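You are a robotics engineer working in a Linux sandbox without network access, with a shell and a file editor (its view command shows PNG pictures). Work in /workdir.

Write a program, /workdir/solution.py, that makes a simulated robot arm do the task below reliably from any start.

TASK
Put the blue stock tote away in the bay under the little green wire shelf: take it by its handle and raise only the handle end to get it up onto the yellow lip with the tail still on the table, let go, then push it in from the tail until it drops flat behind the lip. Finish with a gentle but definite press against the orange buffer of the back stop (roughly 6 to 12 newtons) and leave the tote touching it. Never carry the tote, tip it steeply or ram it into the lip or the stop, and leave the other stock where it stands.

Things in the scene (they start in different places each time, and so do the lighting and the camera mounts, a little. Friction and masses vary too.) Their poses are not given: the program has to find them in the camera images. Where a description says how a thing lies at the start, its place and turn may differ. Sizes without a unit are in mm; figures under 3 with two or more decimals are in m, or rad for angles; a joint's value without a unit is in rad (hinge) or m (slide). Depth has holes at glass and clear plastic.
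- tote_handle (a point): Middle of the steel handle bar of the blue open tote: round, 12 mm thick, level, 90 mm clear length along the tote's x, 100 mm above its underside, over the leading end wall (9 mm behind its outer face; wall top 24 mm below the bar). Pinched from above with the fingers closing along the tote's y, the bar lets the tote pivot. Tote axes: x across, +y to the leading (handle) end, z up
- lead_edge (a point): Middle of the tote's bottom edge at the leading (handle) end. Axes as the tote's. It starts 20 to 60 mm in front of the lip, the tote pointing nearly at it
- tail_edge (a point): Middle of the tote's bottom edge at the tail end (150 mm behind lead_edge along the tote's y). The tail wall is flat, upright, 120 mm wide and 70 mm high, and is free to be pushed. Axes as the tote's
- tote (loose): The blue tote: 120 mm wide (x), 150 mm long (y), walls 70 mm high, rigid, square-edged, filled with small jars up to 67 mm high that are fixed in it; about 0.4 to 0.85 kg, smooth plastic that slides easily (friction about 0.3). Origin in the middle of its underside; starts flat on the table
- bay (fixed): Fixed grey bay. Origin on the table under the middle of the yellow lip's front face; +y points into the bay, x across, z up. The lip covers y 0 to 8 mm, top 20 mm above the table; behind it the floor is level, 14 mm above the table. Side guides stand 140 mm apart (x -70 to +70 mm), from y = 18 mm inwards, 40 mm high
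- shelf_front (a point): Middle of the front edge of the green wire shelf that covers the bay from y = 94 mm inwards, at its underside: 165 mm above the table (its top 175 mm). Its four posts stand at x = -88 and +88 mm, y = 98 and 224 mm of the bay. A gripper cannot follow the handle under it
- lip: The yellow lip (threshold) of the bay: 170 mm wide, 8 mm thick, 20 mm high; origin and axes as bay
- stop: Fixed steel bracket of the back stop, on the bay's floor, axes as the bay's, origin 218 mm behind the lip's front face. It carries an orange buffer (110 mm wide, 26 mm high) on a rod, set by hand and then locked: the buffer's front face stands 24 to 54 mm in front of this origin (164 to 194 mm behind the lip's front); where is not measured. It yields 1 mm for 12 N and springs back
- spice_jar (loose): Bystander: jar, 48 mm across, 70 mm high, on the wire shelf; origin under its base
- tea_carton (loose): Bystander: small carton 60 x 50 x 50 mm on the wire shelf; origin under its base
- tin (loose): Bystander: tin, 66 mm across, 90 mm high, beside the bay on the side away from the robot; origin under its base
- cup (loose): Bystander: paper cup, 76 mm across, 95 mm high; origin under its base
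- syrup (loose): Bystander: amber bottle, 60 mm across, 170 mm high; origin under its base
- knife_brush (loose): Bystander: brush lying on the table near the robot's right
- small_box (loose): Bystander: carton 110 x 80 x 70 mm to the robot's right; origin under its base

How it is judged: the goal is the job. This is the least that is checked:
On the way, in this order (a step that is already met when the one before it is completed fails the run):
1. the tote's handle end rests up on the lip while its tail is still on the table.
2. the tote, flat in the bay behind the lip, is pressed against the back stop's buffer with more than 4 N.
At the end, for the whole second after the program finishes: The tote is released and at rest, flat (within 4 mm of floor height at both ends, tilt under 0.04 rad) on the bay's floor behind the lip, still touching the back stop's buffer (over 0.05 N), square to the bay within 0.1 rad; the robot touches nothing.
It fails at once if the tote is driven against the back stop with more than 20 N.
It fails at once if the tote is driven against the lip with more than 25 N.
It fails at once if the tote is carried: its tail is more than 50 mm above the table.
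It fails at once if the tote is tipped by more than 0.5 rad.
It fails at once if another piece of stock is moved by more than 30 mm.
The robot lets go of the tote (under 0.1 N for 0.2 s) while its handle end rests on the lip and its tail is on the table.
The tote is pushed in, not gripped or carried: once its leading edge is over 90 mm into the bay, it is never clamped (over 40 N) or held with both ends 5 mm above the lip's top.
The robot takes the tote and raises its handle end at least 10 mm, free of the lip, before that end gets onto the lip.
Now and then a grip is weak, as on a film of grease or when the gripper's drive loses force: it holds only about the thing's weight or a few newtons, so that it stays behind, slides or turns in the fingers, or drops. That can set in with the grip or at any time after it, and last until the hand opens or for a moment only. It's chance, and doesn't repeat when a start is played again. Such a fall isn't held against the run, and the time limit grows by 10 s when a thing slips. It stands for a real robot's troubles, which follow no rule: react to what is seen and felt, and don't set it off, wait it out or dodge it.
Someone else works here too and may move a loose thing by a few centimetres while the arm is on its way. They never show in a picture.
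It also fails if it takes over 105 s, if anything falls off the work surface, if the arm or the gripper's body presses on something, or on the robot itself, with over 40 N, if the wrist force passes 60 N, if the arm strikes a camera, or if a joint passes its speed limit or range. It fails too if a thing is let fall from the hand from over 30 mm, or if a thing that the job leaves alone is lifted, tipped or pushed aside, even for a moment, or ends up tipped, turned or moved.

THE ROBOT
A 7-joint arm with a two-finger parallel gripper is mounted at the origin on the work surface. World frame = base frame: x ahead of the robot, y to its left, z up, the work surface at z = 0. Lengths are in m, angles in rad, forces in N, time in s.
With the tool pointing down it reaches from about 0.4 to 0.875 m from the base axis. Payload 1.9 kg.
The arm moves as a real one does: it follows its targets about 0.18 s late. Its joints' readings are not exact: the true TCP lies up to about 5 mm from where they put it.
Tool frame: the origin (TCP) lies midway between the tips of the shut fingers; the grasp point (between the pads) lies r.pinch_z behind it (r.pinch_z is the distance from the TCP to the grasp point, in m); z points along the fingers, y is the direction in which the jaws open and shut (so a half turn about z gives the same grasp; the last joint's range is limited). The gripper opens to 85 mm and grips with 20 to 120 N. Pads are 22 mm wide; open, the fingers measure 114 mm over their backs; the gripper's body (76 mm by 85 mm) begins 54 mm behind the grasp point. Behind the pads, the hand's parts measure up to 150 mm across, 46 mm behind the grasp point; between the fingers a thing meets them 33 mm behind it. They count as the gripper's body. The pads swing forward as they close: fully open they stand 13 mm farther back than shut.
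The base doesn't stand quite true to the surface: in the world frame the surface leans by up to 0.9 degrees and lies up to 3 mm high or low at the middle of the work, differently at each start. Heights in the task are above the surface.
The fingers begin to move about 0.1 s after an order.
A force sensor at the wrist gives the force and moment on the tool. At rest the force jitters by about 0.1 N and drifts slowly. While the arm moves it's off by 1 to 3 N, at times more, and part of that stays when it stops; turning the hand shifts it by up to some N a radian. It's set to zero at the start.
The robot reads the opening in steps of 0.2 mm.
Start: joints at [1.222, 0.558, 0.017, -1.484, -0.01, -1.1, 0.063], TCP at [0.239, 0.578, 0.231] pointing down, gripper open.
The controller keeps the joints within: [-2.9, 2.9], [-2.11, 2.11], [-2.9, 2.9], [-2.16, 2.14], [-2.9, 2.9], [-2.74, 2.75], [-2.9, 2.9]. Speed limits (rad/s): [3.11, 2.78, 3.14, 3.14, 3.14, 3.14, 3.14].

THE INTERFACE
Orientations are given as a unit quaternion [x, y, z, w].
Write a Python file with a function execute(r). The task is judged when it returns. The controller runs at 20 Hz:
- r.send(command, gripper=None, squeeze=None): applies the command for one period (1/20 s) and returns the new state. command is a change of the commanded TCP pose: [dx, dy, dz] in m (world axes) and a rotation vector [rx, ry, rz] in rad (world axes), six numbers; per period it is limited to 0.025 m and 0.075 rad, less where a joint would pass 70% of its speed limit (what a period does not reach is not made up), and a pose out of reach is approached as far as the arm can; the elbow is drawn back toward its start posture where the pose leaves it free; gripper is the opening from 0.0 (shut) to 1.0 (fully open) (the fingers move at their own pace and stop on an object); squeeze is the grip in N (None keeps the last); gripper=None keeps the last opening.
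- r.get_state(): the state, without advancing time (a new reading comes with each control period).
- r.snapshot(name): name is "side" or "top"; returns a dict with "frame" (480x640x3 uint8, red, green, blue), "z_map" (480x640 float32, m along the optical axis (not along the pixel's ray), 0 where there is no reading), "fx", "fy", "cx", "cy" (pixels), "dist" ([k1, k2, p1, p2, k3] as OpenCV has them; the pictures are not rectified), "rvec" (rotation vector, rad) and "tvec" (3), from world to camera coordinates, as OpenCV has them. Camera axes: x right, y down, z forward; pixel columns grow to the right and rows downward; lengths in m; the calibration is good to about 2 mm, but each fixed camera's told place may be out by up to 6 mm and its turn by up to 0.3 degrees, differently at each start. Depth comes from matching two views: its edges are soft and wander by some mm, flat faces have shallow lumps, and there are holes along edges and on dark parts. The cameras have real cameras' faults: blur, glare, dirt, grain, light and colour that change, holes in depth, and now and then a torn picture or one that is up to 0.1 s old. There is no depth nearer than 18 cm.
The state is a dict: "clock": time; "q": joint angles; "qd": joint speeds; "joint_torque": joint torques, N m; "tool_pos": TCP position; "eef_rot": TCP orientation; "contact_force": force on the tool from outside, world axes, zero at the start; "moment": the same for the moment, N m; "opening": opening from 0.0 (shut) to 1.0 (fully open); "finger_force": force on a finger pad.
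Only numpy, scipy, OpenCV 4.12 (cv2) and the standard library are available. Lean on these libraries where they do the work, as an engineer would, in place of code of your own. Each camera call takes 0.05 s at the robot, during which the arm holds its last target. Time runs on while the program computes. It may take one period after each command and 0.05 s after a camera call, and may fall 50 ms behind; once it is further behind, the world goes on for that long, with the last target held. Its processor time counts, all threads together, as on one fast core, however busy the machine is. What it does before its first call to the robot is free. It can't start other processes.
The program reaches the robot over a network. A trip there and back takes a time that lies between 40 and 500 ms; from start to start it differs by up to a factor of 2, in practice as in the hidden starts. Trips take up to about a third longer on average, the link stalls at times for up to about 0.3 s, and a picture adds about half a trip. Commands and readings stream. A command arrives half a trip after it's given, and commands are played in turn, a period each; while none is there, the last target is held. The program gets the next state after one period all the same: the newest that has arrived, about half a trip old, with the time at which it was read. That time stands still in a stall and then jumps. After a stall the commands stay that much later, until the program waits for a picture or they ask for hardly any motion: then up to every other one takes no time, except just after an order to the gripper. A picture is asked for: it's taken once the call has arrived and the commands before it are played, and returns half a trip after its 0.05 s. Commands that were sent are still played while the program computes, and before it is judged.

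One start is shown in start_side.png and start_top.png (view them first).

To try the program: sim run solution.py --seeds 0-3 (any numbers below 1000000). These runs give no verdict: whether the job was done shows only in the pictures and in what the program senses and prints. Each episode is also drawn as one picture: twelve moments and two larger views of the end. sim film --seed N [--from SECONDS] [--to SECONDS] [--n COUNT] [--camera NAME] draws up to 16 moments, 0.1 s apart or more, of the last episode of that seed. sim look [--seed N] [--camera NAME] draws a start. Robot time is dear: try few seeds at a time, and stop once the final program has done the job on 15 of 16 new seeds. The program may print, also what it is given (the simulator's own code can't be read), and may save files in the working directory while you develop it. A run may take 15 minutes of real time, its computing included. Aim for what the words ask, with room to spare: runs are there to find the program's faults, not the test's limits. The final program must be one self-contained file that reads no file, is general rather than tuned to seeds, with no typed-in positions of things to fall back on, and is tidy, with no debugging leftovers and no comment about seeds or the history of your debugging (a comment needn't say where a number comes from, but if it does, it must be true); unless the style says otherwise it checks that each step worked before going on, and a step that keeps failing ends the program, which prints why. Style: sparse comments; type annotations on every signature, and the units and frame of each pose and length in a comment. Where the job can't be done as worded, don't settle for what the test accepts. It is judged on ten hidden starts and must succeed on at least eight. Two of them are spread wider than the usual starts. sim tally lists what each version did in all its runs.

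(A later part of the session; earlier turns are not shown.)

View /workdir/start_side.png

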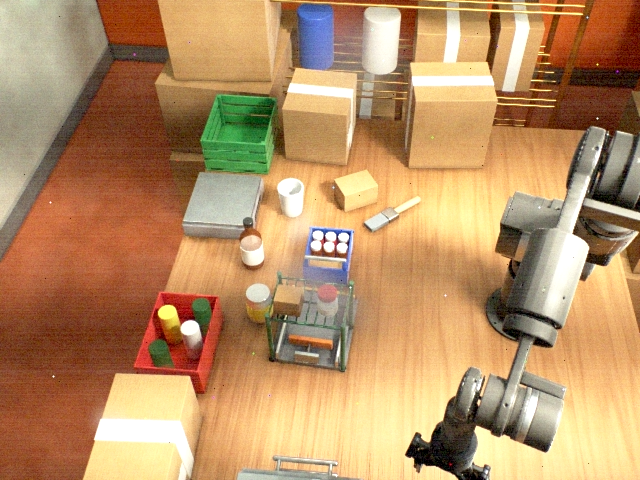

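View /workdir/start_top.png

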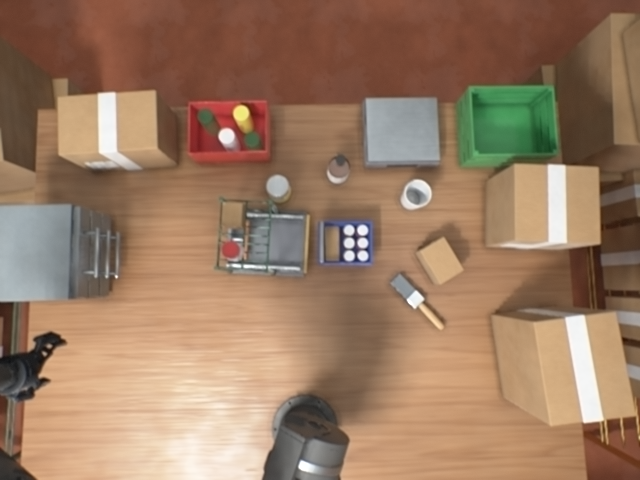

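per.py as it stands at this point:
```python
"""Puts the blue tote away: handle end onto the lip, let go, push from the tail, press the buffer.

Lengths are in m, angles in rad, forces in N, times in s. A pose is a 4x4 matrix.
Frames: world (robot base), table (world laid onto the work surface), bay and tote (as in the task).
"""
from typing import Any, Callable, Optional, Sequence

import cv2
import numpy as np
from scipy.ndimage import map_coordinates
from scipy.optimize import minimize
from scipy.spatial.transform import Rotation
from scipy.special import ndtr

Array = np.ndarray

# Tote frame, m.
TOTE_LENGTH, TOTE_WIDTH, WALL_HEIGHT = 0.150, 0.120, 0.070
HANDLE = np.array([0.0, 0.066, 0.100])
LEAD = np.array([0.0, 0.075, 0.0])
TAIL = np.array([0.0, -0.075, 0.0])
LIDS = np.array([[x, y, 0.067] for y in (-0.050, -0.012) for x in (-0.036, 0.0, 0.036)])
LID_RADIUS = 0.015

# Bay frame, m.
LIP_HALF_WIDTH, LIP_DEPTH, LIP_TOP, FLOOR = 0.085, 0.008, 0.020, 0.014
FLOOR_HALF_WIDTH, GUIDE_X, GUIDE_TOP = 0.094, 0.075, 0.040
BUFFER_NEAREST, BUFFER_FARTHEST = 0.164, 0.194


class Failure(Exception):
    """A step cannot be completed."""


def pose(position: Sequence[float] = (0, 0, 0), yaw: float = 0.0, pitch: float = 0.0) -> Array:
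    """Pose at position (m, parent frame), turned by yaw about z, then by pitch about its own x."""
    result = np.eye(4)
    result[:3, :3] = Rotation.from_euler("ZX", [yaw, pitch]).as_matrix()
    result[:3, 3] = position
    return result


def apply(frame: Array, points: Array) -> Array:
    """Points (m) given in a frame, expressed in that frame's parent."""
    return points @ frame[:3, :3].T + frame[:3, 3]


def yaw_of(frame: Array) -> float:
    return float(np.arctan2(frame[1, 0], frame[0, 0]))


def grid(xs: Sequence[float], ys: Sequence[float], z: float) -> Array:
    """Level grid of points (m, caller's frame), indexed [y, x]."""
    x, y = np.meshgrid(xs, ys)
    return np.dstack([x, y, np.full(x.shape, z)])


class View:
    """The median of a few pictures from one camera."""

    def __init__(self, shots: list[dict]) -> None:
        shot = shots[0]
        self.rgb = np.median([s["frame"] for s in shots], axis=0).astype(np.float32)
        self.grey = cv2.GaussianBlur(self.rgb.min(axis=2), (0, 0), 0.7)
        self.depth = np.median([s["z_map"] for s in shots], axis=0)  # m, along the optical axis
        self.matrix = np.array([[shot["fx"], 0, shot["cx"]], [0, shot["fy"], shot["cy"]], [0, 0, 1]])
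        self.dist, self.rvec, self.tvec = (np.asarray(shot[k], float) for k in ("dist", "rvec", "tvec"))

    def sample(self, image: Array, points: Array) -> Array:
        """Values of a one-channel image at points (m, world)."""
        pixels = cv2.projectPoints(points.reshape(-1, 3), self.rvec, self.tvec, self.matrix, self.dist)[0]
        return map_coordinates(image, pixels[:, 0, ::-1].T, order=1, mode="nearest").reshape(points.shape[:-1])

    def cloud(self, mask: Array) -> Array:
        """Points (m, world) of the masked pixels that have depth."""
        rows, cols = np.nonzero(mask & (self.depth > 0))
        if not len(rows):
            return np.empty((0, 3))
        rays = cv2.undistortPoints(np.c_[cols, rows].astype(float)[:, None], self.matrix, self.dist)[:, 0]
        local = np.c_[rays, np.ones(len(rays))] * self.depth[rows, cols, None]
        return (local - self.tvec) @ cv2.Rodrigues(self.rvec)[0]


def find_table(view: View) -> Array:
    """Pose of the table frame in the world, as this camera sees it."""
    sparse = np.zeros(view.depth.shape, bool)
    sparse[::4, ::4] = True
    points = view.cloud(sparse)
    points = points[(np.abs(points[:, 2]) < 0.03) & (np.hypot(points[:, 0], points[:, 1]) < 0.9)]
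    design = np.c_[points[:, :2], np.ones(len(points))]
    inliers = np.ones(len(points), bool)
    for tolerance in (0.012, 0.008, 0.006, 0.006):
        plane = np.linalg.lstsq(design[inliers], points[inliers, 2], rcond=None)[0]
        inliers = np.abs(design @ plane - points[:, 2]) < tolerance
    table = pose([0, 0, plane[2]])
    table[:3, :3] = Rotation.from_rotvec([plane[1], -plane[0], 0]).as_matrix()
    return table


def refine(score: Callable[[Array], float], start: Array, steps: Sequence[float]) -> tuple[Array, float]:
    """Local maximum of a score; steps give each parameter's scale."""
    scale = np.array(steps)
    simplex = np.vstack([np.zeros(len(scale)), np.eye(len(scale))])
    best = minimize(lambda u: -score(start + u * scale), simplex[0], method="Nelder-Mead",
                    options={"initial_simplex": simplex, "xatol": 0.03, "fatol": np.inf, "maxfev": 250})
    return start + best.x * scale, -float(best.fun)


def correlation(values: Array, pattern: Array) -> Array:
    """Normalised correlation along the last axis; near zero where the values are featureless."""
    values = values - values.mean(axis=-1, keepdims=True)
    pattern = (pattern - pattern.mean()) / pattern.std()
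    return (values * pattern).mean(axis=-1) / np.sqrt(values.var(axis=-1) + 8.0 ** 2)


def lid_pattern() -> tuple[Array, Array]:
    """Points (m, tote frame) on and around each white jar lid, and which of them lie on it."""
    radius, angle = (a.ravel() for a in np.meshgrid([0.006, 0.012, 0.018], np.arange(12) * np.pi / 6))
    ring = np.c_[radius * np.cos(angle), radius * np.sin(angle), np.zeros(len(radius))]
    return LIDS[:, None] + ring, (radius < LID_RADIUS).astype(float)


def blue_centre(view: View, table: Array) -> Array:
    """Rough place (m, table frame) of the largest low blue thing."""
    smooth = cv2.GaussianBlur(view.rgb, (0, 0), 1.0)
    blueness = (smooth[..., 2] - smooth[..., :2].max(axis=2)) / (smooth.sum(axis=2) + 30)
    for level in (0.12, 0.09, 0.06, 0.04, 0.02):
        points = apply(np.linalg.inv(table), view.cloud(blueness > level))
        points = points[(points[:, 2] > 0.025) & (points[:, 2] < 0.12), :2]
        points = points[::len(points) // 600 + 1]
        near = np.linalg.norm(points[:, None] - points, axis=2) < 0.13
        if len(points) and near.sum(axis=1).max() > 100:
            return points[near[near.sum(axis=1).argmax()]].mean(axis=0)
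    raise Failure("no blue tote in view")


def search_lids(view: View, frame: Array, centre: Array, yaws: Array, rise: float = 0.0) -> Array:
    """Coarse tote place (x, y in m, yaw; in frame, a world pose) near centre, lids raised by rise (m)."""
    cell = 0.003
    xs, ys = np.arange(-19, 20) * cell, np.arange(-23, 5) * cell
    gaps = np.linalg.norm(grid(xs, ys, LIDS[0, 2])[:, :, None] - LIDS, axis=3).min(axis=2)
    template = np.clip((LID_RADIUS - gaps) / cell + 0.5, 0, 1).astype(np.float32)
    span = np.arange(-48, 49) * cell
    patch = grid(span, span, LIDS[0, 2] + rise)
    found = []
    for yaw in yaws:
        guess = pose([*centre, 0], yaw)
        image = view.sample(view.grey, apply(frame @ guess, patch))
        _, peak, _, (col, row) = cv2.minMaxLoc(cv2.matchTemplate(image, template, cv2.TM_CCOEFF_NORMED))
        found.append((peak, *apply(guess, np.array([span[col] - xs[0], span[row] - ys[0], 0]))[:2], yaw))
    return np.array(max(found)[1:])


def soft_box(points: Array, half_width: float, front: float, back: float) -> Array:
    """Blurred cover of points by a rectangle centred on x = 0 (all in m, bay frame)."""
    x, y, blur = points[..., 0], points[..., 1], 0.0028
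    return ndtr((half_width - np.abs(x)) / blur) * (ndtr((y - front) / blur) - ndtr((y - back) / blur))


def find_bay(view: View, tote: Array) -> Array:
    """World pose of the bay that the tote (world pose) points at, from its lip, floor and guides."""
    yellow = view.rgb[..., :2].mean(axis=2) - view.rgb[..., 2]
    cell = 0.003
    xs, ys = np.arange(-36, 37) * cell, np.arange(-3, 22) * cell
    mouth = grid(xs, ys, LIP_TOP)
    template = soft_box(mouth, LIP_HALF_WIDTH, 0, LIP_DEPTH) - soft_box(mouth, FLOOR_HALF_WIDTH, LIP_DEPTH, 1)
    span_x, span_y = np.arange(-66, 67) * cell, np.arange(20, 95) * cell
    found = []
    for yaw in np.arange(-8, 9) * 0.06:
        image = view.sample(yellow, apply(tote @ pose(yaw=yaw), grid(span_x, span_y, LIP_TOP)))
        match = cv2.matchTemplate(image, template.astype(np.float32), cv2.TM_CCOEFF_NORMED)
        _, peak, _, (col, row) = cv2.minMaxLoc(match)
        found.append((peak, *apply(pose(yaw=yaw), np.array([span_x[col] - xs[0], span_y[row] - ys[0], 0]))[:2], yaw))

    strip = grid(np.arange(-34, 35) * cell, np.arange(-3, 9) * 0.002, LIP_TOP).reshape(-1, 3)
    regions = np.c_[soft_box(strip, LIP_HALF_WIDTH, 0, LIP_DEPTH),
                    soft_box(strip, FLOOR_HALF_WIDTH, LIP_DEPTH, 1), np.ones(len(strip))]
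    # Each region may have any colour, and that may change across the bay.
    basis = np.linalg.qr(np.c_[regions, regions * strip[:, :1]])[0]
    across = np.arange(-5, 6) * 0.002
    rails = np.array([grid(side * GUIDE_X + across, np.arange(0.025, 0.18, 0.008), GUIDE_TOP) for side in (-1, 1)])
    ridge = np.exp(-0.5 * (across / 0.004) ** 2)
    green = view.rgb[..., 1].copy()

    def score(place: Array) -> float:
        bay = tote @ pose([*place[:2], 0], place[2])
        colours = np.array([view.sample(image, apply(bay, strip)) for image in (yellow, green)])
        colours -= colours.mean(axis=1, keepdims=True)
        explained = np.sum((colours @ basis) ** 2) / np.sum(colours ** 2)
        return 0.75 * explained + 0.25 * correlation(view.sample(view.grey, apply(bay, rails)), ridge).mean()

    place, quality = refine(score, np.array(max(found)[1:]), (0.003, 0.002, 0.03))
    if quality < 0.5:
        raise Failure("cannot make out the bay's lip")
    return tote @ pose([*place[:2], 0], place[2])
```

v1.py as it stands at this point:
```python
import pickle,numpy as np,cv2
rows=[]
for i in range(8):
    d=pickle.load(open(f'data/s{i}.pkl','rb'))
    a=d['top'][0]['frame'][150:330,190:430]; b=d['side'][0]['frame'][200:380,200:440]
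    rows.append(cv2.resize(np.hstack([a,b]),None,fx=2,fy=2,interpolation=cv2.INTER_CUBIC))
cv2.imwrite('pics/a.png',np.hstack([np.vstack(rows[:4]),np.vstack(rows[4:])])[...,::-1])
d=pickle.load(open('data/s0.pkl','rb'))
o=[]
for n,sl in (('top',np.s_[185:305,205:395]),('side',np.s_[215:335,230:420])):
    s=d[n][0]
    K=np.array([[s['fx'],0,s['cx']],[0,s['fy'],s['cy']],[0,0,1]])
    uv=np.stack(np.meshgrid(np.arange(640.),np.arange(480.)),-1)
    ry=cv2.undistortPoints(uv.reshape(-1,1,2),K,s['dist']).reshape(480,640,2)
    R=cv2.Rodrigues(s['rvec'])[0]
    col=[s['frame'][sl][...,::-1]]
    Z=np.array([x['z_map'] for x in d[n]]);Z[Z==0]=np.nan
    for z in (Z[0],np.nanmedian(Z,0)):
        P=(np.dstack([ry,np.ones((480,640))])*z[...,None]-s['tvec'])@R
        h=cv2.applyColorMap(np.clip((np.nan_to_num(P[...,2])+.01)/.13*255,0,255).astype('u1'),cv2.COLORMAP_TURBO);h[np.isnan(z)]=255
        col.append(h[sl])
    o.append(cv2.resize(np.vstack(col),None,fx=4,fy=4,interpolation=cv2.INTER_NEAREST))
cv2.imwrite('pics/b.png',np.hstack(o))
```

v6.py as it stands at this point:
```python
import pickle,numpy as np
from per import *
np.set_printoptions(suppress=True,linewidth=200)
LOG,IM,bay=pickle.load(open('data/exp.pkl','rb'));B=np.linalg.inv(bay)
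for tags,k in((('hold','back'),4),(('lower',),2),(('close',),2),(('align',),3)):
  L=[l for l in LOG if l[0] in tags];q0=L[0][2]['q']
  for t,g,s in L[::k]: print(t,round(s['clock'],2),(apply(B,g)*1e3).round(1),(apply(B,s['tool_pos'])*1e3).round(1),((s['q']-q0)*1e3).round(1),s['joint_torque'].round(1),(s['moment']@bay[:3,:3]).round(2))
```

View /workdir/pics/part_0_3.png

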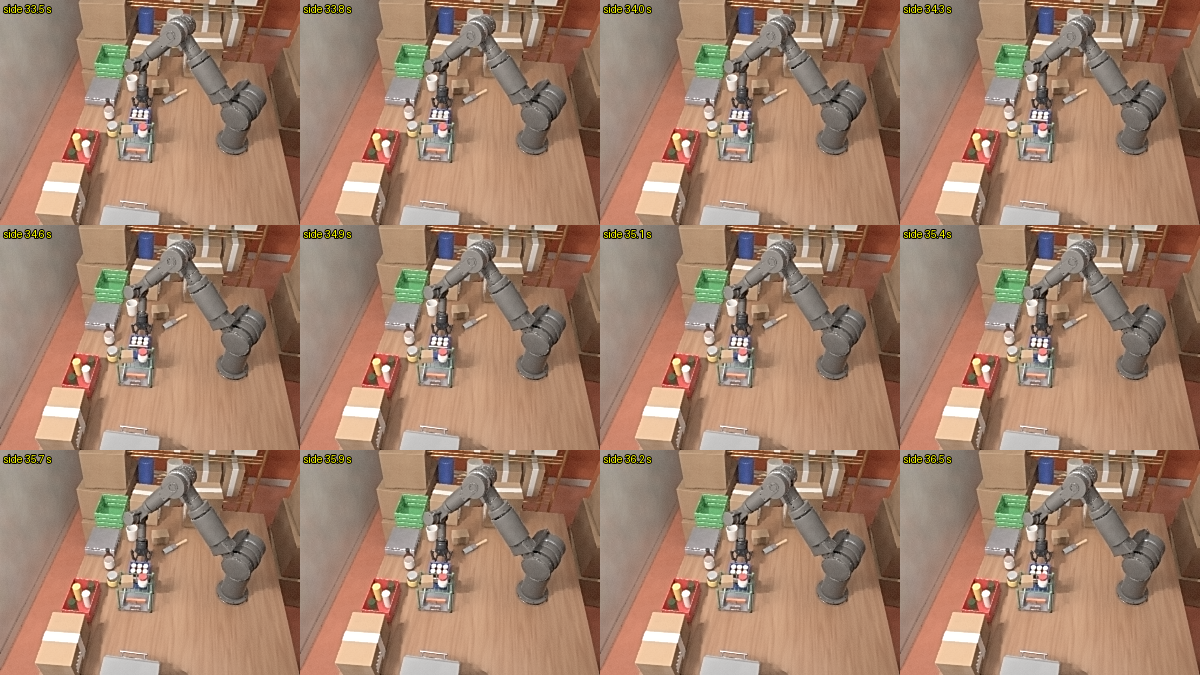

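```bash
cd /workdir; cat > solution.py <<'E'
"""Puts the blue tote away: handle end onto the lip, let go, push from the tail, press the buffer.

Lengths are in m, angles in rad, forces in N, times in s. A pose is a 4x4 matrix.
Frames: world (robot base), table (the world laid onto the work surface), bay and tote (as in
the task). A tote's pose has its origin at tail_edge, about which the tote pitches.
"""
from typing import Any, Callable, Optional, Sequence

import cv2
import numpy as np
from scipy.ndimage import map_coordinates
from scipy.optimize import minimize
from scipy.spatial.transform import Rotation
from scipy.special import ndtr

Array = np.ndarray
Guard = Callable[[], bool]
Support = Callable[[Array], Array]  # tail place (x, y in m, yaw) -> tote pose, in the same frame

# Tote frame (origin at tail_edge), m.
HANDLE = np.array([0.0, 0.141, 0.100])
LEAD_CORNERS = np.array([[-0.060, 0.150, 0.0], [0.060, 0.150, 0.0]])
LIDS = np.array([[x, y, 0.062] for y in (0.025, 0.063) for x in (-0.036, 0.0, 0.036)])
LID_RADIUS = 0.015
RIM = np.array([[x, y, 0.068] for x in (-0.058, 0.058) for y in (0.005, 0.045, 0.085, 0.125)]
               + [[x, 0.002, 0.068] for x in (-0.02, 0.02)]
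               + [[x, 0.150, 0.055] for x in (-0.04, 0.04)])

# Bay frame, m.
LIP_HALF_WIDTH, LIP_DEPTH, LIP_TOP = 0.085, 0.008, 0.020
FLOOR_HALF_WIDTH, FLOOR_TOP = 0.094, 0.014
GUIDE_X, GUIDE_TOP, GUIDE_FRONT = 0.075, 0.040, 0.018
TAIL_CLEAR = -0.160  # y of the tail with the tote just short of the lip
TAIL_ON_LIP = -0.116  # ... with the handle end on the lip and between the guides
TAIL_AT_BUFFER = (0.014, 0.044)  # ... at the buffer's nearest and farthest setting
PUSH_TAIL_Y, PUSH_TCP_Z = (-0.092, -0.050), (0.022, 0.044)  # the fingers rise as the tote tips in

TRAVEL_Z = 0.32  # m, world: TCP above everything on the shelf
GRIP_DEPTH = 0.016  # m, tool z: from the bar's axis to the TCP
HOVER = 0.030  # m, tote z: from the grasp up to where the open fingers clear the bar
FINGER_REACH = 0.008  # m, bay y: from the pushing hand's TCP to the pads' leading edge
RAISED_PITCH = 0.215
PUSH_PITCH = 0.45
OPEN, HALF_OPEN = 0.9, 0.6
SQUEEZE = 20.0
PRESS = 8.5
PRESS_STIFFNESS = 8000.0  # N/m, an upper estimate for arm and buffer in series
PERIOD = 0.05
SETTLE = 0.6
ATTEMPTS = 4
POINT_DOWN = np.diag([1.0, -1.0, -1.0, 1.0])


class Failure(Exception):
    """A step cannot be completed."""


# ---------------------------------------------------------------- geometry

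def pose(position: Sequence[float] = (0, 0, 0), yaw: float = 0.0, pitch: float = 0.0) -> Array:
    """Pose at position (m, parent frame), turned by yaw about z, then by pitch about its own x."""
    result = np.eye(4)
    result[:3, :3] = Rotation.from_euler("ZX", [yaw, pitch]).as_matrix()
    result[:3, 3] = position
    return result


def apply(frame: Array, points: Array) -> Array:
    """Points (m) given in a frame, expressed in that frame's parent."""
    return points @ frame[:3, :3].T + frame[:3, 3]


def difference(start: Array, goal: Array) -> Array:
    """Shift (m) and rotation vector between two poses, in their parent's axes."""
    return np.r_[goal[:3, 3] - start[:3, 3], Rotation.from_matrix(goal[:3, :3] @ start[:3, :3].T).as_rotvec()]


def blend(start: Array, goal: Array, share: float) -> Array:
    """Pose part of the way between two poses (m, same frame)."""
    change = share * difference(start, goal)
    result = pose(start[:3, 3] + change[:3])
    result[:3, :3] = Rotation.from_rotvec(change[3:]).as_matrix() @ start[:3, :3]
    return result


def grid(xs: Sequence[float], ys: Sequence[float], z: float) -> Array:
    """Level grid of points (m, caller's frame), indexed [y, x]."""
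    x, y = np.meshgrid(xs, ys)
    return np.dstack([x, y, np.full(x.shape, z)])


def on_table(place: Array) -> Array:
    """Tote pose (m, bay or table frame) lying flat on the table."""
    return pose([*place[:2], 0], place[2])


def on_lip(place: Array) -> Array:
    """Tote pose (m, bay frame) with the tail on the table and the underside on the lip."""
    return pose([*place[:2], 0], place[2], np.arctan2(LIP_TOP, -place[1]))


def on_floor(place: Array) -> Array:
    """Tote pose (m, bay frame) lying flat in the bay."""
    return pose([*place[:2], FLOOR_TOP], place[2])


def is_pitched(tote: Array) -> bool:
    """Whether a tote pose (m, bay frame) has its handle end up."""
    return bool(tote[2, 1] > 0.05)


# ---------------------------------------------------------------- vision

class View:
    """The median of a few pictures from one camera."""

    def __init__(self, shots: list[dict]) -> None:
        shot = shots[0]
        self.rgb = np.median([s["frame"] for s in shots], axis=0).astype(np.float32)
        self.depth = np.median([s["z_map"] for s in shots], axis=0)  # m, along the optical axis
        smooth = cv2.GaussianBlur(self.rgb, (0, 0), 0.7)
        self.white = smooth.min(axis=2)
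        self.blue = (smooth[..., 2] - smooth[..., :2].max(axis=2)) / (smooth.sum(axis=2) + 30)
        self.matrix = np.array([[shot["fx"], 0, shot["cx"]], [0, shot["fy"], shot["cy"]], [0, 0, 1]])
        self.dist, self.rvec, self.tvec = (np.asarray(shot[k], float) for k in ("dist", "rvec", "tvec"))
        self.rotation = cv2.Rodrigues(self.rvec)[0]
        self.centre = -self.tvec @ self.rotation  # m, world

    def sample(self, image: Array, points: Array) -> Array:
        """Values of a one-channel image at points (m, world)."""
        pixels = cv2.projectPoints(points.reshape(-1, 3), self.rvec, self.tvec, self.matrix, self.dist)[0]
        return map_coordinates(image, pixels[:, 0, ::-1].T, order=1, mode="nearest").reshape(points.shape[:-1])

    def cloud(self, mask: Array) -> Array:
        """Points (m, world) of the masked pixels that have depth and lie within the arm's reach."""
        rows, cols = np.nonzero(mask & (self.depth > 0))
        if not len(rows):
            return np.empty((0, 3))
        rays = cv2.undistortPoints(np.c_[cols, rows].astype(float)[:, None], self.matrix, self.dist)[:, 0]
        points = (np.c_[rays, np.ones(len(rays))] * self.depth[rows, cols, None] - self.tvec) @ self.rotation
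        return points[np.hypot(points[:, 0], points[:, 1]) < 0.9]


def refine(score: Callable[[Array], float], start: Array) -> Array:
    """The place (x, y in m, yaw; start's frame) near start with the highest score."""
    scale = np.array([0.003, 0.003, 0.03])
    simplex = np.vstack([np.zeros(3), np.eye(3)])
    best = minimize(lambda u: -score(start + u * scale), simplex[0], method="Nelder-Mead",
                    options={"initial_simplex": simplex, "xatol": 0.05, "fatol": np.inf, "maxfev": 200})
    return start + best.x * scale


def correlation(values: Array, pattern: Array) -> Array:
    """Normalised correlation along the last axis; near zero where the values are featureless."""
    pattern = (pattern - pattern.mean()) / pattern.std()
    return (values * pattern).mean(axis=-1) / np.sqrt(values.var(axis=-1) + 8.0 ** 2)


def find_table(view: View) -> Array:
    """Pose (m, world) of the table frame as this camera sees it."""
    sparse = np.zeros(view.depth.shape, bool)
    sparse[::4, ::4] = True
    points = view.cloud(sparse)
    design = np.c_[points[:, :2], np.ones(len(points))]
    plane = np.zeros(3)
    for tolerance in (0.03, 0.012, 0.008, 0.006):
        inliers = np.abs(design @ plane - points[:, 2]) < tolerance
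        plane = np.linalg.lstsq(design[inliers], points[inliers, 2], rcond=None)[0]
    table = pose([0, 0, plane[2]])
    table[:3, :3] = Rotation.from_rotvec([plane[1], -plane[0], 0]).as_matrix()
    return table


def find_blue(view: View, table: Array) -> Array:
    """Rough middle (x, y in m, table frame) of the largest low blue thing."""
    for level in (0.12, 0.09, 0.06, 0.04, 0.02):
        points = apply(np.linalg.inv(table), view.cloud(view.blue > level))
        points = points[(points[:, 2] > 0.025) & (points[:, 2] < 0.12), :2]
        points = points[::len(points) // 600 + 1]
        near = np.linalg.norm(points[:, None] - points, axis=2) < 0.13
        if len(points) and near.sum(axis=1).max() > 100:
            return points[near[near.sum(axis=1).argmax()]].mean(axis=0)
    raise Failure("no blue tote in view")


class ToteEvidence:
    """How well poses of the tote explain one view: white jar lids, steel bar and blue rim.

    Poses and points are in m in `frame` (a world pose on the table), within 0.24 m of `middle`.
    Hidden parts score nothing, so the evidence of two cameras can be added.
    """
    CELL = 0.003
    SPAN = np.arange(-80, 81) * CELL

    def __init__(self, view: View, frame: Array, middle: Sequence[float]) -> None:
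        self.view, self.frame = view, frame
        self.corner = np.asarray(middle) + self.SPAN[0]
        self.eye = apply(np.linalg.inv(frame), view.centre)
        plane = apply(frame, grid(middle[0] + self.SPAN, middle[1] + self.SPAN, LIDS[0, 2]))
        patch = grid(np.arange(-6, 7) * self.CELL, np.arange(-6, 7) * self.CELL, 0)
        radius = np.linalg.norm(patch, axis=2)
        disc = np.clip((LID_RADIUS - radius) / self.CELL + 0.5, 0, 1).astype(np.float32)
        match = cv2.matchTemplate(view.sample(view.white, plane), disc, cv2.TM_CCOEFF_NORMED)
        self.lid_map = np.pad(match.clip(0) ** 2, 6)
        self.rim_map = np.clip(view.sample(view.blue, plane) / 0.06, 0, 1)
        inside = radius < 0.020
        self.lid_points, self.lid_pattern = LIDS[:, None] + patch[inside], disc[inside]
        across = np.arange(-5, 6) * 0.002
        self.bar_points = HANDLE + grid([-0.045, -0.03, 0.03, 0.045], across, 0).swapaxes(0, 1)
        self.bar_pattern = np.exp(-0.5 * (across / 0.004) ** 2)

    def _look_up(self, image: Array, points: Array) -> Array:
        rays = points - self.eye
        hits = self.eye[:2] + rays[..., :2] * (LIDS[0, 2] - self.eye[2]) / rays[..., 2:]
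        cells = np.rint((hits - self.corner) / self.CELL).astype(int).clip(0, len(self.SPAN) - 1)
        return image[cells[..., 1], cells[..., 0]].mean(axis=-1)

    def coarse(self, tote: Array, shifts: Array) -> Array:
        """Rough score of a pose moved by each of the shifts."""
        return (self._look_up(self.lid_map, apply(tote, LIDS) + shifts[:, None])
                + 0.4 * self._look_up(self.rim_map, apply(tote, RIM) + shifts[:, None]))

    def _match(self, tote: Array, points: Array, pattern: Array) -> Array:
        return correlation(self.view.sample(self.view.white, apply(self.frame @ tote, points)), pattern).clip(0)

    def lids(self, tote: Array) -> Array:
        return self._match(tote, self.lid_points, self.lid_pattern)

    def fine(self, tote: Array) -> float:
        bar = self._match(tote, self.bar_points, self.bar_pattern)
        return float(np.sum(self.lids(tote) ** 4) + 0.2 * np.sum(bar ** 2))


def fit_tote(evidence: list[ToteEvidence], support: Support, xs: Array, ys: Array, yaws: Array) -> Optional[Array]:
    """Best tote pose (m, the evidence's frame) near a grid of tail places; None if too little shows."""
    shifts = grid(xs, [0], 0)[0]
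    found = []
    for y in ys:
        for yaw in yaws:
            tote = support(np.array([0, y, yaw]))
            scores = sum(e.coarse(tote, shifts) for e in evidence)
            found.append((scores.max(), xs[scores.argmax()], y, yaw))
    tote = support(refine(lambda place: sum(e.fine(support(place)) for e in evidence), np.array(max(found)[1:])))
    return tote if sum(np.sum(e.lids(tote) > 0.6) for e in evidence) >= 4 else None


def soft_box(points: Array, half_width: float, front: float, back: float) -> Array:
    """Blurred cover of points by a rectangle centred on x = 0 (all in m, bay frame)."""
    x, y, blur = points[..., 0], points[..., 1], 0.0028
    return ndtr((half_width - np.abs(x)) / blur) * (ndtr((y - front) / blur) - ndtr((y - back) / blur))


def find_bay(view: View, tote: Array) -> Array:
    """Pose (m, world) of the bay that the tote (m, world) points at, from its lip, floor and guides."""
    yellow, green = view.rgb[..., :2].mean(axis=2) - view.rgb[..., 2], view.rgb[..., 1].copy()
    cell = 0.003
    mouth = grid(np.arange(-36, 37) * cell, np.arange(-3, 22) * cell, LIP_TOP)
    template = soft_box(mouth, LIP_HALF_WIDTH, 0, LIP_DEPTH) - soft_box(mouth, FLOOR_HALF_WIDTH, LIP_DEPTH, 1)
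    ahead = grid(np.arange(-76, 77) * cell, np.arange(42, 118) * cell, LIP_TOP)
    found = []
    for yaw in np.arange(-8, 9) * 0.06:
        image = view.sample(yellow, apply(tote @ pose(yaw=yaw), ahead))
        match = cv2.matchTemplate(image, template.astype(np.float32), cv2.TM_CCOEFF_NORMED)
        _, peak, _, (col, row) = cv2.minMaxLoc(match)
        found.append((peak, *apply(pose(yaw=yaw), ahead[row, col] - mouth[0, 0])[:2], yaw))

    strip = grid(np.arange(-34, 35) * cell, np.arange(-3, 9) * 0.002, LIP_TOP).reshape(-1, 3)
    regions = np.c_[soft_box(strip, LIP_HALF_WIDTH, 0, LIP_DEPTH),
                    soft_box(strip, FLOOR_HALF_WIDTH, LIP_DEPTH, 1), np.ones(len(strip))]
    # Lip, floor and table may each have any colour, and that may change across the bay.
    basis = np.linalg.qr(np.c_[regions, regions * strip[:, :1]])[0]
    across = np.arange(-5, 6) * 0.002
    guides = np.array([grid(side * GUIDE_X + across, np.arange(0.025, 0.18, 0.008), GUIDE_TOP) for side in (-1, 1)])
    ridge = np.exp(-0.5 * (across / 0.004) ** 2)

    def score(place: Array) -> float:
        bay = tote @ on_table(place)
        colours = np.array([view.sample(channel, apply(bay, strip)) for channel in (yellow, green)])
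        colours -= colours.mean(axis=1, keepdims=True)
        explained = np.sum((colours @ basis) ** 2) / np.sum(colours ** 2)
        return 0.75 * explained + 0.25 * correlation(view.sample(view.white, apply(bay, guides)), ridge).mean()

    best = refine(score, np.array(max(found)[1:]))
    if max(found)[0] < 0.6 or score(best) < 0.6:
        raise Failure("cannot make out the bay's lip")
    return tote @ on_table(best)


class Scene:
    """Finds the bay once, and the tote relative to it on request."""

    def __init__(self, robot: Any) -> None:
        self.robot = robot
        self.seen_bay: dict[str, Array] = {}  # m, world: the bay's pose with each camera's own error
        for attempt in range(ATTEMPTS):
            try:
                self.start_tote = self._survey()  # m, bay frame
                break
            except Failure:
                if attempt == ATTEMPTS - 1:
                    raise
        top = self.seen_bay["top"]
        self.bay = blend(top, self.seen_bay.get("side", top), 0.5)  # m, world: the pose the arm works to
        self.bay[2, 3] *= 0.4  # the surface lies closer to z = 0 than the cameras can tell

    def _view(self, name: str, count: int) -> View:
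        return View([self.robot.snapshot(name) for _ in range(count)])

    def _survey(self) -> Array:
        top, side = self._view("top", 3), self._view("side", 3)
        table = find_table(top)
        middle = find_blue(top, table)
        evidence = ToteEvidence(top, table, middle)
        near = np.arange(-0.072, 0.073, 0.004)
        shifts = grid(near, near, 0).reshape(-1, 3)
        found = []
        for yaw in np.arange(-np.pi, np.pi, 0.1):
            guess = pose([*middle, 0], yaw) @ pose(-LEAD_CORNERS.mean(axis=0) / 2)
            scores = evidence.coarse(guess, shifts)
            found.append((scores.max(), *(guess[:3, 3] + shifts[scores.argmax()])[:2], yaw))
        _, x, y, yaw = max(found)

        def sight(view: View, surface: Array) -> Optional[Array]:
            """Tote pose (m, world) in one camera."""
            close = np.arange(-0.024, 0.025, 0.004)
            fit = fit_tote([ToteEvidence(view, surface, middle)], on_table, x + close, y + close, np.array([yaw]))
            return None if fit is None else surface @ fit

        from_top, from_side = sight(top, table), sight(side, find_table(side))
        if from_top is None:
            raise Failure("cannot make out the tote")
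        self.seen_bay["top"] = find_bay(top, from_top)
        tote = np.linalg.inv(self.seen_bay["top"]) @ from_top
        if from_side is not None:
            self.seen_bay["side"] = from_side @ np.linalg.inv(tote)
        return tote

    def find_tote(self, stowed: bool = False) -> Optional[Array]:
        """Tote pose (m, bay frame) from new pictures, or None if it is hidden."""
        if stowed:
            xs, yaws = np.arange(-0.012, 0.013, 0.004), np.array([-0.07, 0.0, 0.07])
            supports = [(on_floor, -0.01, 0.06)]
        else:
            xs, yaws = np.arange(-0.12, 0.121, 0.004), np.arange(-0.5, 0.51, 0.1)
            supports = [(on_table, -0.29, -0.150), (on_lip, -0.148, -0.085)]
        for _ in range(2):
            evidence = [ToteEvidence(self._view(name, 1), bay, (0, 0.05 if stowed else -0.1))
                        for name, bay in self.seen_bay.items()]
            fits = []
            for support, first, last in supports:
                tote = fit_tote(evidence, support, xs, np.arange(first, last + 0.001, 0.004), yaws)
                if tote is not None and first - 0.004 < tote[1, 3] < last + 0.004:
                    fits.append(tote)
            if fits:
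                return max(fits, key=lambda fit: sum(e.fine(fit) for e in evidence))
        return None


# ---------------------------------------------------------------- motion

class Arm:
    """Streams TCP poses (m, world) and keeps the readings."""

    def __init__(self, robot: Any) -> None:
        self.robot = robot
        self.state = robot.get_state()
        self.target = pose(self.state["tool_pos"])
        self.target[:3, :3] = Rotation.from_quat(self.state["eef_rot"]).as_matrix()
        self.home = self.target
        self.forces = [self.state["contact_force"]]
        self.fresh = True

    def force(self, samples: int = 3) -> Array:
        """Median of the latest wrist forces (N, world)."""
        return np.median(self.forces[-samples:], axis=0)

    def step(self, goal: Array, opening: Optional[float] = None) -> None:
        clock = self.state["clock"]
        self.state = self.robot.send(difference(self.target, goal), gripper=opening,
                                     squeeze=None if opening is None else SQUEEZE)
        self.target = goal
        self.fresh = self.state["clock"] > clock
        if self.fresh:
            self.forces.append(self.state["contact_force"])

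    def wait(self, duration: float) -> None:
        for _ in range(round(duration / PERIOD)):
            self.step(self.target)
        self.await_reading()

    def await_reading(self) -> None:
        """Holds still while the link is stalled."""
        while not self.fresh:
            self.step(self.target)

    def wait_until(self, condition: Guard, timeout: float) -> bool:
        deadline = self.state["clock"] + timeout
        while not condition() and self.state["clock"] < deadline:
            self.step(self.target)
        return condition()

    def follow(self, path: Callable[[float], Array], duration: float, stop: Optional[Guard] = None) -> bool:
        """Runs smoothly along path(0..1); False if the guard stopped it."""
        for share in np.linspace(0, 1, int(duration / PERIOD) + 2)[1:]:
            self.step(path(share * share * (3 - 2 * share)))
            if stop is not None and stop():
                return False
        return True

    def move(self, goal: Array, speed: float, stop: Optional[Guard] = None) -> bool:
        """Straight move at a mean speed (m/s); False if the guard stopped it."""
        start, change = self.target, difference(self.target, goal)
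        duration = max(np.linalg.norm(change[:3]) / speed, np.linalg.norm(change[3:]) / 0.65, 0.4)
        return self.follow(lambda share: blend(start, goal, share), duration, stop)

    def travel(self, goal: Array) -> None:
        """Up, across and down."""
        for waypoint in (self.target.copy(), goal.copy()):
            waypoint[2, 3] = TRAVEL_Z
            self.move(waypoint, 0.22)
        self.move(goal, 0.15)

    def descend(self, goal: Array, speed: float) -> bool:
        """Moves down into what should be free space; goes back up and returns False on contact."""
        start, free = self.target, self.force()
        if self.move(goal, speed, lambda: self.force(2)[2] - free[2] > 6.0):
            return True
        self.move(start, 0.1)
        return False


# ---------------------------------------------------------------- the job

def grasp_pose(tote: Array, above: float = 0.0) -> Array:
    """TCP pose for the handle, or `above` it along the tote's z (m, the frame of the tote's pose)."""
    return tote @ pose(HANDLE + [0, 0, above - GRIP_DEPTH]) @ POINT_DOWN


def ready_to_push(tote: Array) -> bool:
    """Whether the tote (m, bay frame) rests on the lip, lined up and started between the guides."""
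    corners = apply(tote, LEAD_CORNERS)
    return bool(is_pitched(tote) and corners[:, 1].min() > GUIDE_FRONT + 0.004
                and abs(corners[:, 0].mean()) < 0.011 and abs(tote[0, 3]) < 0.012)


class Job:
    """The steps of the task. Tote poses are in m in the bay frame."""

    def __init__(self, robot: Any) -> None:
        self.scene = Scene(robot)
        self.arm = Arm(robot)
        self.bay = self.scene.bay  # m, world; corrected by touch

    def in_bay(self, world: Array) -> Array:
        """A pose (m, world) expressed in the bay frame."""
        return np.linalg.inv(self.bay) @ world

    def resistance(self, samples: int = 3) -> float:
        """Wrist force (N) against moving into the bay."""
        return float(-self.arm.force(samples) @ self.bay[:3, 1])

    def holds_bar(self) -> bool:
        return 0.08 < self.arm.state["opening"] < 0.22

    def push_pose(self, x: float, y: float, z: float) -> Array:
        """Pose (m, world) for pushing with both fingertips side by side, TCP at x, y, z (m, bay frame)."""
        return self.bay @ pose([x, y, z], pitch=PUSH_PITCH) @ pose(yaw=np.pi / 2) @ POINT_DOWN

    def look(self) -> Array:
        """Finds the tote, taking the arm out of the way and back if it hides it."""
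        tote = self.scene.find_tote()
        if tote is None:
            here = self.arm.target
            self.arm.travel(self.arm.home)
            tote = self.scene.find_tote()
            if tote is None:
                raise Failure("lost sight of the tote")
            self.arm.travel(pose([0, 0, 0.02]) @ here)
        return tote

    def take_handle(self, tote: Array) -> Optional[Array]:
        """From above the handle, grips it; returns the gripped tote's pose, or None."""
        arm = self.arm
        arm.step(arm.target, OPEN)
        for _ in range(ATTEMPTS):
            arm.move(self.bay @ grasp_pose(tote, HOVER), 0.08)
            expected, tote = tote, self.look()
            change = difference(grasp_pose(expected), grasp_pose(tote))
            if np.linalg.norm(change[:3]) < 0.006 and np.linalg.norm(change[3:]) < 0.06:
                break
        else:
            return None
        if not arm.descend(self.bay @ grasp_pose(tote), 0.025):
            return None
        arm.wait(SETTLE)
        # The last part closes slowly, as it slides the tote to the middle of the jaws.
        for opening in np.linspace(0.55, 0.0, 18):
            arm.step(arm.target, opening)
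        arm.wait(SETTLE)
        seen = self.scene.find_tote()
        arm.wait(PERIOD)
        if not self.holds_bar():
            return None
        if seen is None:
            return tote
        # The bar now lies between the pads, which shows the cameras' error along the tote.
        miss = (np.linalg.inv(seen) @ self.in_bay(arm.target))[:3, 3] - HANDLE  # m, tote frame
        if abs(miss[0]) > 0.025 or abs(miss[1]) > 0.022:
            return None
        self.bay = self.bay @ pose(seen[:3, 1] * miss[1])
        return seen

    def guide(self, start: Array, goal: Array, duration: float, stop: Guard) -> tuple[Array, bool]:
        """Leads the held tote from one pose to another; returns where it got to and whether it arrived.

        The hand keeps pitching up on the bar, so that friction there holds the tail on the table.
        """
        bar = pose(HANDLE)
        grip = np.linalg.inv(start @ bar) @ self.in_bay(self.arm.target)
        lean = 0.03 + 0.3 * max(0.0, start[2, 1] - goal[2, 1])
        reached = start

        def path(share: float) -> Array:
            nonlocal reached
            reached = blend(start, goal, share)
            return self.bay @ reached @ bar @ pose(pitch=lean * share) @ grip

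        arrived = self.arm.follow(path, duration, stop)
        return reached, arrived

    def put_on_lip(self, tote: Array) -> bool:
        """Raises the held handle end, lines the tote up, draws it over the lip and lowers it."""
        arm = self.arm
        resting = self.resistance()

        def lost() -> bool:
            return not self.holds_bar()

        def blocked() -> bool:
            return lost() or self.resistance(5) - resting > 4.0

        x, y, yaw = tote[0, 3], tote[1, 3], np.arctan2(tote[1, 0], tote[0, 0])
        if not is_pitched(tote):
            y = min(y - max(0.0, apply(tote, LEAD_CORNERS)[:, 1].max() + 0.012), TAIL_CLEAR)
        swing = max(abs(x), abs(apply(tote, HANDLE)[0]))  # m, bay x
        stages = [(pose([x, y, 0], yaw, RAISED_PITCH), 1.5, lost),
                  (pose([0, y, 0], 0, RAISED_PITCH), 0.6 + swing / 0.025, lost),
                  (pose([0, TAIL_ON_LIP, 0], 0, RAISED_PITCH), 0.6 + abs(TAIL_ON_LIP - y) / 0.018, blocked)]
        arrived = True
        for goal, duration, stop in stages:
            if arrived:
                tote, arrived = self.guide(tote, goal, duration, stop)
        if lost():
            print("The handle slipped out of the fingers.")
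            return False
        if arrived:
            down = on_lip(np.array([0, TAIL_ON_LIP, 0])) @ pose(pitch=0.008)
        else:
            print("The tote caught on the bay; setting it down again.")
            tote, _ = self.guide(tote, pose([0, TAIL_CLEAR, 0], 0, RAISED_PITCH), 1.5, lost)
            down = pose([0, TAIL_CLEAR, 0], 0, 0.02)
        self.guide(tote, down, 2.0 if arrived else 5.0, lambda: lost() or arm.force(2)[2] > 2.5)
        arm.wait(0.3)
        return arrived

    def let_go(self) -> None:
        """Opens the fingers and draws them up clear of the handle."""
        arm = self.arm
        for opening in np.linspace(min(arm.state["opening"], HALF_OPEN), HALF_OPEN, 10):
            arm.step(arm.target, opening)
        if not arm.wait_until(lambda: arm.state["opening"] > HALF_OPEN - 0.1, 3.0):
            raise Failure("the gripper does not open")
        arm.move(arm.target @ pose([0, 0, -0.055]), 0.06)

    def touch_tail(self, tote: Array) -> Optional[float]:
        """From above and behind the tail, feels for it; returns how far (m, bay y) it leads the TCP."""
        arm = self.arm
        x, tail, z = tote[0, 3] / 2, tote[1, 3], PUSH_TCP_Z[0]
        overhang = (z + FINGER_REACH) * tote[2, 1]  # m, bay y: the tail wall leans back
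        expected = tail - overhang - FINGER_REACH
        behind = expected - 0.024
        above = self.push_pose(x, behind, 0.10)
        arm.move(above, 0.1)
        if not arm.descend(self.push_pose(x, behind, z), 0.05):
            return None
        arm.wait(SETTLE)
        free = self.resistance(6)
        for y in np.arange(behind, expected + 0.022, 0.012 * PERIOD):
            arm.step(self.push_pose(x, y, z))
            arm.await_reading()
            if arm.state["finger_force"] > 0.2 or self.resistance() - free > 2.5:
                touch = self.in_bay(pose(arm.state["tool_pos"]))[1, 3]
                if touch < expected - 0.018:
                    break
                # A touch felt late must not make the buffer seem farther off than it is.
                return tail - overhang - min(touch, expected + 0.004)
        arm.move(self.push_pose(x, behind - 0.005, z), 0.05)
        arm.move(above, 0.08)
        return None

    def push_in(self, reach: float) -> float:
        """Pushes the tote, whose tail leads the TCP by reach (m, bay y), over the lip up to the buffer.

        Returns the resistance (N) that sliding alone gives.
        """
        arm = self.arm
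        x, y, _ = self.in_bay(arm.target)[:3, 3]
        tail, start = y + reach, self.resistance()

        def advance(speed: float) -> None:
            nonlocal tail
            tail += speed * PERIOD
            arm.step(self.push_pose(np.interp(tail, PUSH_TAIL_Y, (x, 0)), tail - reach,
                                    np.interp(tail, PUSH_TAIL_Y, PUSH_TCP_Z)))
            arm.await_reading()

        creep_from = TAIL_AT_BUFFER[0] - 0.005
        while tail < creep_from:
            advance(np.clip(2.0 * (creep_from - tail), 0.003, 0.02))
            if self.resistance(2) - start > 9.0:
                arm.move(pose(-0.02 * self.bay[:3, 1]) @ arm.target, 0.05)
                raise Failure("the tote jammed on its way into the bay")
        sliding = [self.resistance(20)] * 20
        while self.resistance(2) - np.median(sliding[-80:]) < 2.0:
            if tail > TAIL_AT_BUFFER[1] + 0.012:
                self.withdraw()
                raise Failure("the buffer was not met within its range")
            advance(0.0015)
            sliding.append(self.resistance(1))
        return float(np.median(sliding[-80:]))

    def nudge(self, distance: float) -> None:
        """Moves the hand by a distance (m, bay y) in one period."""
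        self.arm.step(pose(distance * self.bay[:3, 1]) @ self.arm.target)

    def press(self, sliding: float) -> float:
        """Loads the buffer in small steps; returns the force on it (N)."""
        for _ in range(30):
            self.arm.wait(SETTLE)
            force = self.resistance() - sliding
            if force > PRESS - 1.0:
                self.arm.wait(0.3)
                return self.resistance() - sliding
            for _ in range(4):
                self.nudge((PRESS - force) / PRESS_STIFFNESS / 4)
        self.withdraw()
        raise Failure("the press on the buffer did not build up")

    def withdraw(self) -> None:
        """Unloads the buffer slowly, so that it does not throw the tote back, then moves clear."""
        arm = self.arm
        for _ in range(160):
            self.nudge(-0.002 * PERIOD)
            if arm.state["finger_force"] < 0.05:
                break
        arm.move(pose(self.bay[:3, :3] @ [0, -0.04, 0.02]) @ arm.target, 0.04)

    def run(self) -> None:
        arm = self.arm
        tote = self.scene.start_tote
        arm.travel(self.bay @ grasp_pose(tote, HOVER))
        for _ in range(ATTEMPTS):
            if not ready_to_push(tote):
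                held = self.take_handle(tote)
                placed = held is not None and self.put_on_lip(held)
                self.let_go()
                if placed or ready_to_push(self.look()):
                    arm.move(self.push_pose(0, TAIL_ON_LIP - 0.04, 0.16), 0.1)
            tote = self.look()
            if ready_to_push(tote):
                reach = self.touch_tail(tote)
                if reach is not None:
                    break
                print("The tail was not felt where it was seen.")
            else:
                print("The tote does not lie well on the lip yet.")
                arm.move(pose([0, 0, max(0.0, 0.16 - arm.target[2, 3])]) @ arm.target, 0.1)
                arm.move(self.bay @ grasp_pose(tote, 2 * HOVER), 0.1)
        else:
            raise Failure("could not get the tote onto the lip and the fingers behind it")
        force = self.press(self.push_in(reach))
        tail = self.in_bay(arm.target)[1, 3] + reach  # m, bay y
        self.withdraw()
        seen = self.scene.find_tote(stowed=True)
        if (tail if seen is None else seen[1, 3]) < LIP_DEPTH + 0.002:
            raise Failure("the tote stopped with its tail still on the lip")
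        print(f"Tote stowed ({'by feel only' if seen is None else 'seen'}); buffer pressed with {force:.1f} N.")


def execute(r: Any) -> None:
    try:
        Job(r).run()
    except Failure as failure:
        print(f"Stopped: {failure}.")
E
cat > dbg_tail.py <<'E'

import pickle, sys
np.set_printoptions(suppress=True,linewidth=200)
class Rec:
    def __init__(s,r): s.r=r;s.log=[];s.im=[];s.tag='';s.job=None
    def get_state(s): return s.r.get_state()
    def snapshot(s,n):
        x=s.r.snapshot(n);s.im.append((s.tag,n,x));return x
    def send(s,c,**k):
        st=s.r.send(c,**k);s.log.append((s.tag,s.job.arm.target[:3,3]+c[:3],st));return st
def fmt(t):
    if isinstance(t,tuple): return ' '.join(map(fmt,t))
    if isinstance(t,np.ndarray): return 'x%.1f y%.1f yaw%.3f p%.3f'%(t[0,3]*1e3,t[1,3]*1e3,np.arctan2(t[1,0],t[0,0]),t[2,1])
    return '%.4f'%t if isinstance(t,float) else str(t)
_ex=execute
def execute(r):
    R=Rec(r)
    def wrap(C,n):
        f=getattr(C,n)
        def g(self,*a,**k):
            if C is Job: R.job=self
            o=R.tag;R.tag=n;i=len(R.log);v=f(self,*a,**k);R.tag=o
            F=np.array([l[2]['contact_force']@R.job.bay[:3,:3] for l in R.log[i:]])
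            if n!='run': print('%5.1f %-11s %s'%(r.get_state()['clock'],n,fmt(v)),*(('Fy',F[:,1].min().round(1),F[:,1].max().round(1),'Fz',F[:,2].min().round(1),F[:,2].max().round(1),'end',F[-1].round(1),'op%.3f ff%.1f'%(R.log[-1][2]['opening'],R.log[-1][2]['finger_force'])) if len(F) else ()))
            return v
        setattr(C,n,g)
    for n in 'run take_handle guide let_go touch_tail push_in press withdraw'.split(): wrap(Job,n)
    wrap(Scene,'find_tote')
    try:
        _ex(R)
        if 'after' in globals(): after(R)
    finally:
        j=R.job;f='data/r%d.pkl'%(abs(R.im[0][2]['tvec'][0])*1e7)
        if j: print(f,list(j.scene.seen_bay),'bay',fmt(j.bay),'corr',(j.bay-j.scene.bay)[1,3].round(4),'start',fmt(j.scene.start_tote))
        pickle.dump((R.log,R.im,j and j.bay,j and j.scene.seen_bay),open(f,'wb'))
E
cat > off.py <<'E'
import pickle,time,numpy as np
from solution import *
exec(open('dbg_tail.py').read().split('_ex=')[0])
class F:
    def __init__(s,d): s.d=d;s.i=0
    def snapshot(s,n): s.i+=1;x=s.d[n];return x[s.i%len(x)] if isinstance(x,list) else x
for i in range(8):
    t=time.process_time();S=Scene(F(pickle.load(open(f'data/s{i}.pkl','rb'))));t1=time.process_time()
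    print(i,fmt(S.start_tote),'|',fmt(S.find_tote()),[fmt(b) for b in S.seen_bay.values()],round(t1-t,2),round(time.process_time()-t1,2))
    if i==3:
        for n,d in pickle.load(open('data/exp.pkl','rb'))[1].items():
            S.robot=F(d);al=S.seen_bay;o=[]
            for c in(('top','side'),('top',),('side',)):
                S.seen_bay={k:al[k] for k in c};o.append(fmt(S.find_tote(n=='end')))
            S.seen_bay=al;print('   ',n,o)
E
python3 off.py
```

```text
0 x13.8 y-173.3 yaw0.052 p-0.000 | x13.9 y-173.3 yaw0.053 p0.000 ['x516.0 y23.4 yaw-0.244 p0.009', 'x506.4 y26.2 yaw-0.241 p0.009'] 0.43 0.32
1 x-6.7 y-193.5 yaw-0.019 p0.000 | x-6.7 y-193.5 yaw-0.019 p0.000 ['x526.4 y20.1 yaw0.226 p0.007', 'x527.3 y10.9 yaw0.223 p0.000'] 0.43 0.36
2 x-5.9 y-180.6 yaw-0.111 p0.000 | x-5.6 y-180.6 yaw-0.104 p0.000 ['x551.1 y139.3 yaw-0.201 p0.012', 'x555.9 y145.6 yaw-0.198 p0.015'] 0.87 0.29
3 x-17.6 y-191.8 yaw-0.078 p-0.000 | x-17.6 y-191.8 yaw-0.078 p0.000 ['x561.0 y-27.6 yaw0.038 p0.000', 'x561.5 y-26.6 yaw0.031 p-0.003'] 0.34 0.24
    hover ['x-17.3 y-191.8 yaw-0.077 p0.000', 'x-17.4 y-191.9 yaw-0.084 p0.000', 'None']
    grip ['x-16.4 y-196.0 yaw-0.070 p0.000', 'x-16.6 y-195.7 yaw-0.074 p0.000', 'None']
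    raised ['None', 'None', 'None']
    onlip ['x2.5 y-123.5 yaw0.010 p0.160', 'x2.4 y-123.3 yaw0.008 p0.160', 'None']
    above ['x1.9 y-122.7 yaw0.007 p0.161', 'x2.0 y-122.7 yaw0.005 p0.161', 'x1.6 y-123.2 yaw0.008 p0.160']
    behind ['x1.8 y-122.7 yaw0.007 p0.161', 'x2.0 y-122.6 yaw0.004 p0.161', 'x1.7 y-123.0 yaw0.011 p0.160']
    in ['None', 'None', 'None']
    end ['x1.4 y23.8 yaw0.001 p0.000', 'x1.6 y23.7 yaw0.002 p0.000', 'None']
4 x-1.4 y-194.7 yaw-0.079 p-0.000 | x-1.4 y-194.7 yaw-0.080 p0.000 ['x536.9 y-7.7 yaw-0.215 p-0.004', 'x540.8 y-9.1 yaw-0.205 p-0.002'] 0.42 0.33
5 x2.8 y-191.3 yaw-0.062 p0.000 | x2.8 y-191.2 yaw-0.062 p0.000 ['x495.9 y153.0 yaw-0.183 p0.013', 'x499.2 y145.3 yaw-0.182 p0.015'] 0.44 0.31
6 x14.0 y-184.9 yaw-0.038 p0.000 | x14.0 y-184.9 yaw-0.039 p0.000 ['x563.3 y-31.7 yaw-0.062 p-0.003', 'x566.2 y-26.4 yaw-0.062 p0.001'] 0.45 0.35
7 x-0.8 y-174.3 yaw0.077 p-0.000 | x-0.8 y-174.4 yaw0.077 p0.000 ['x467.0 y51.9 yaw-0.136 p0.012', 'x470.2 y56.7 yaw-0.128 p0.012'] 0.44 0.29
```

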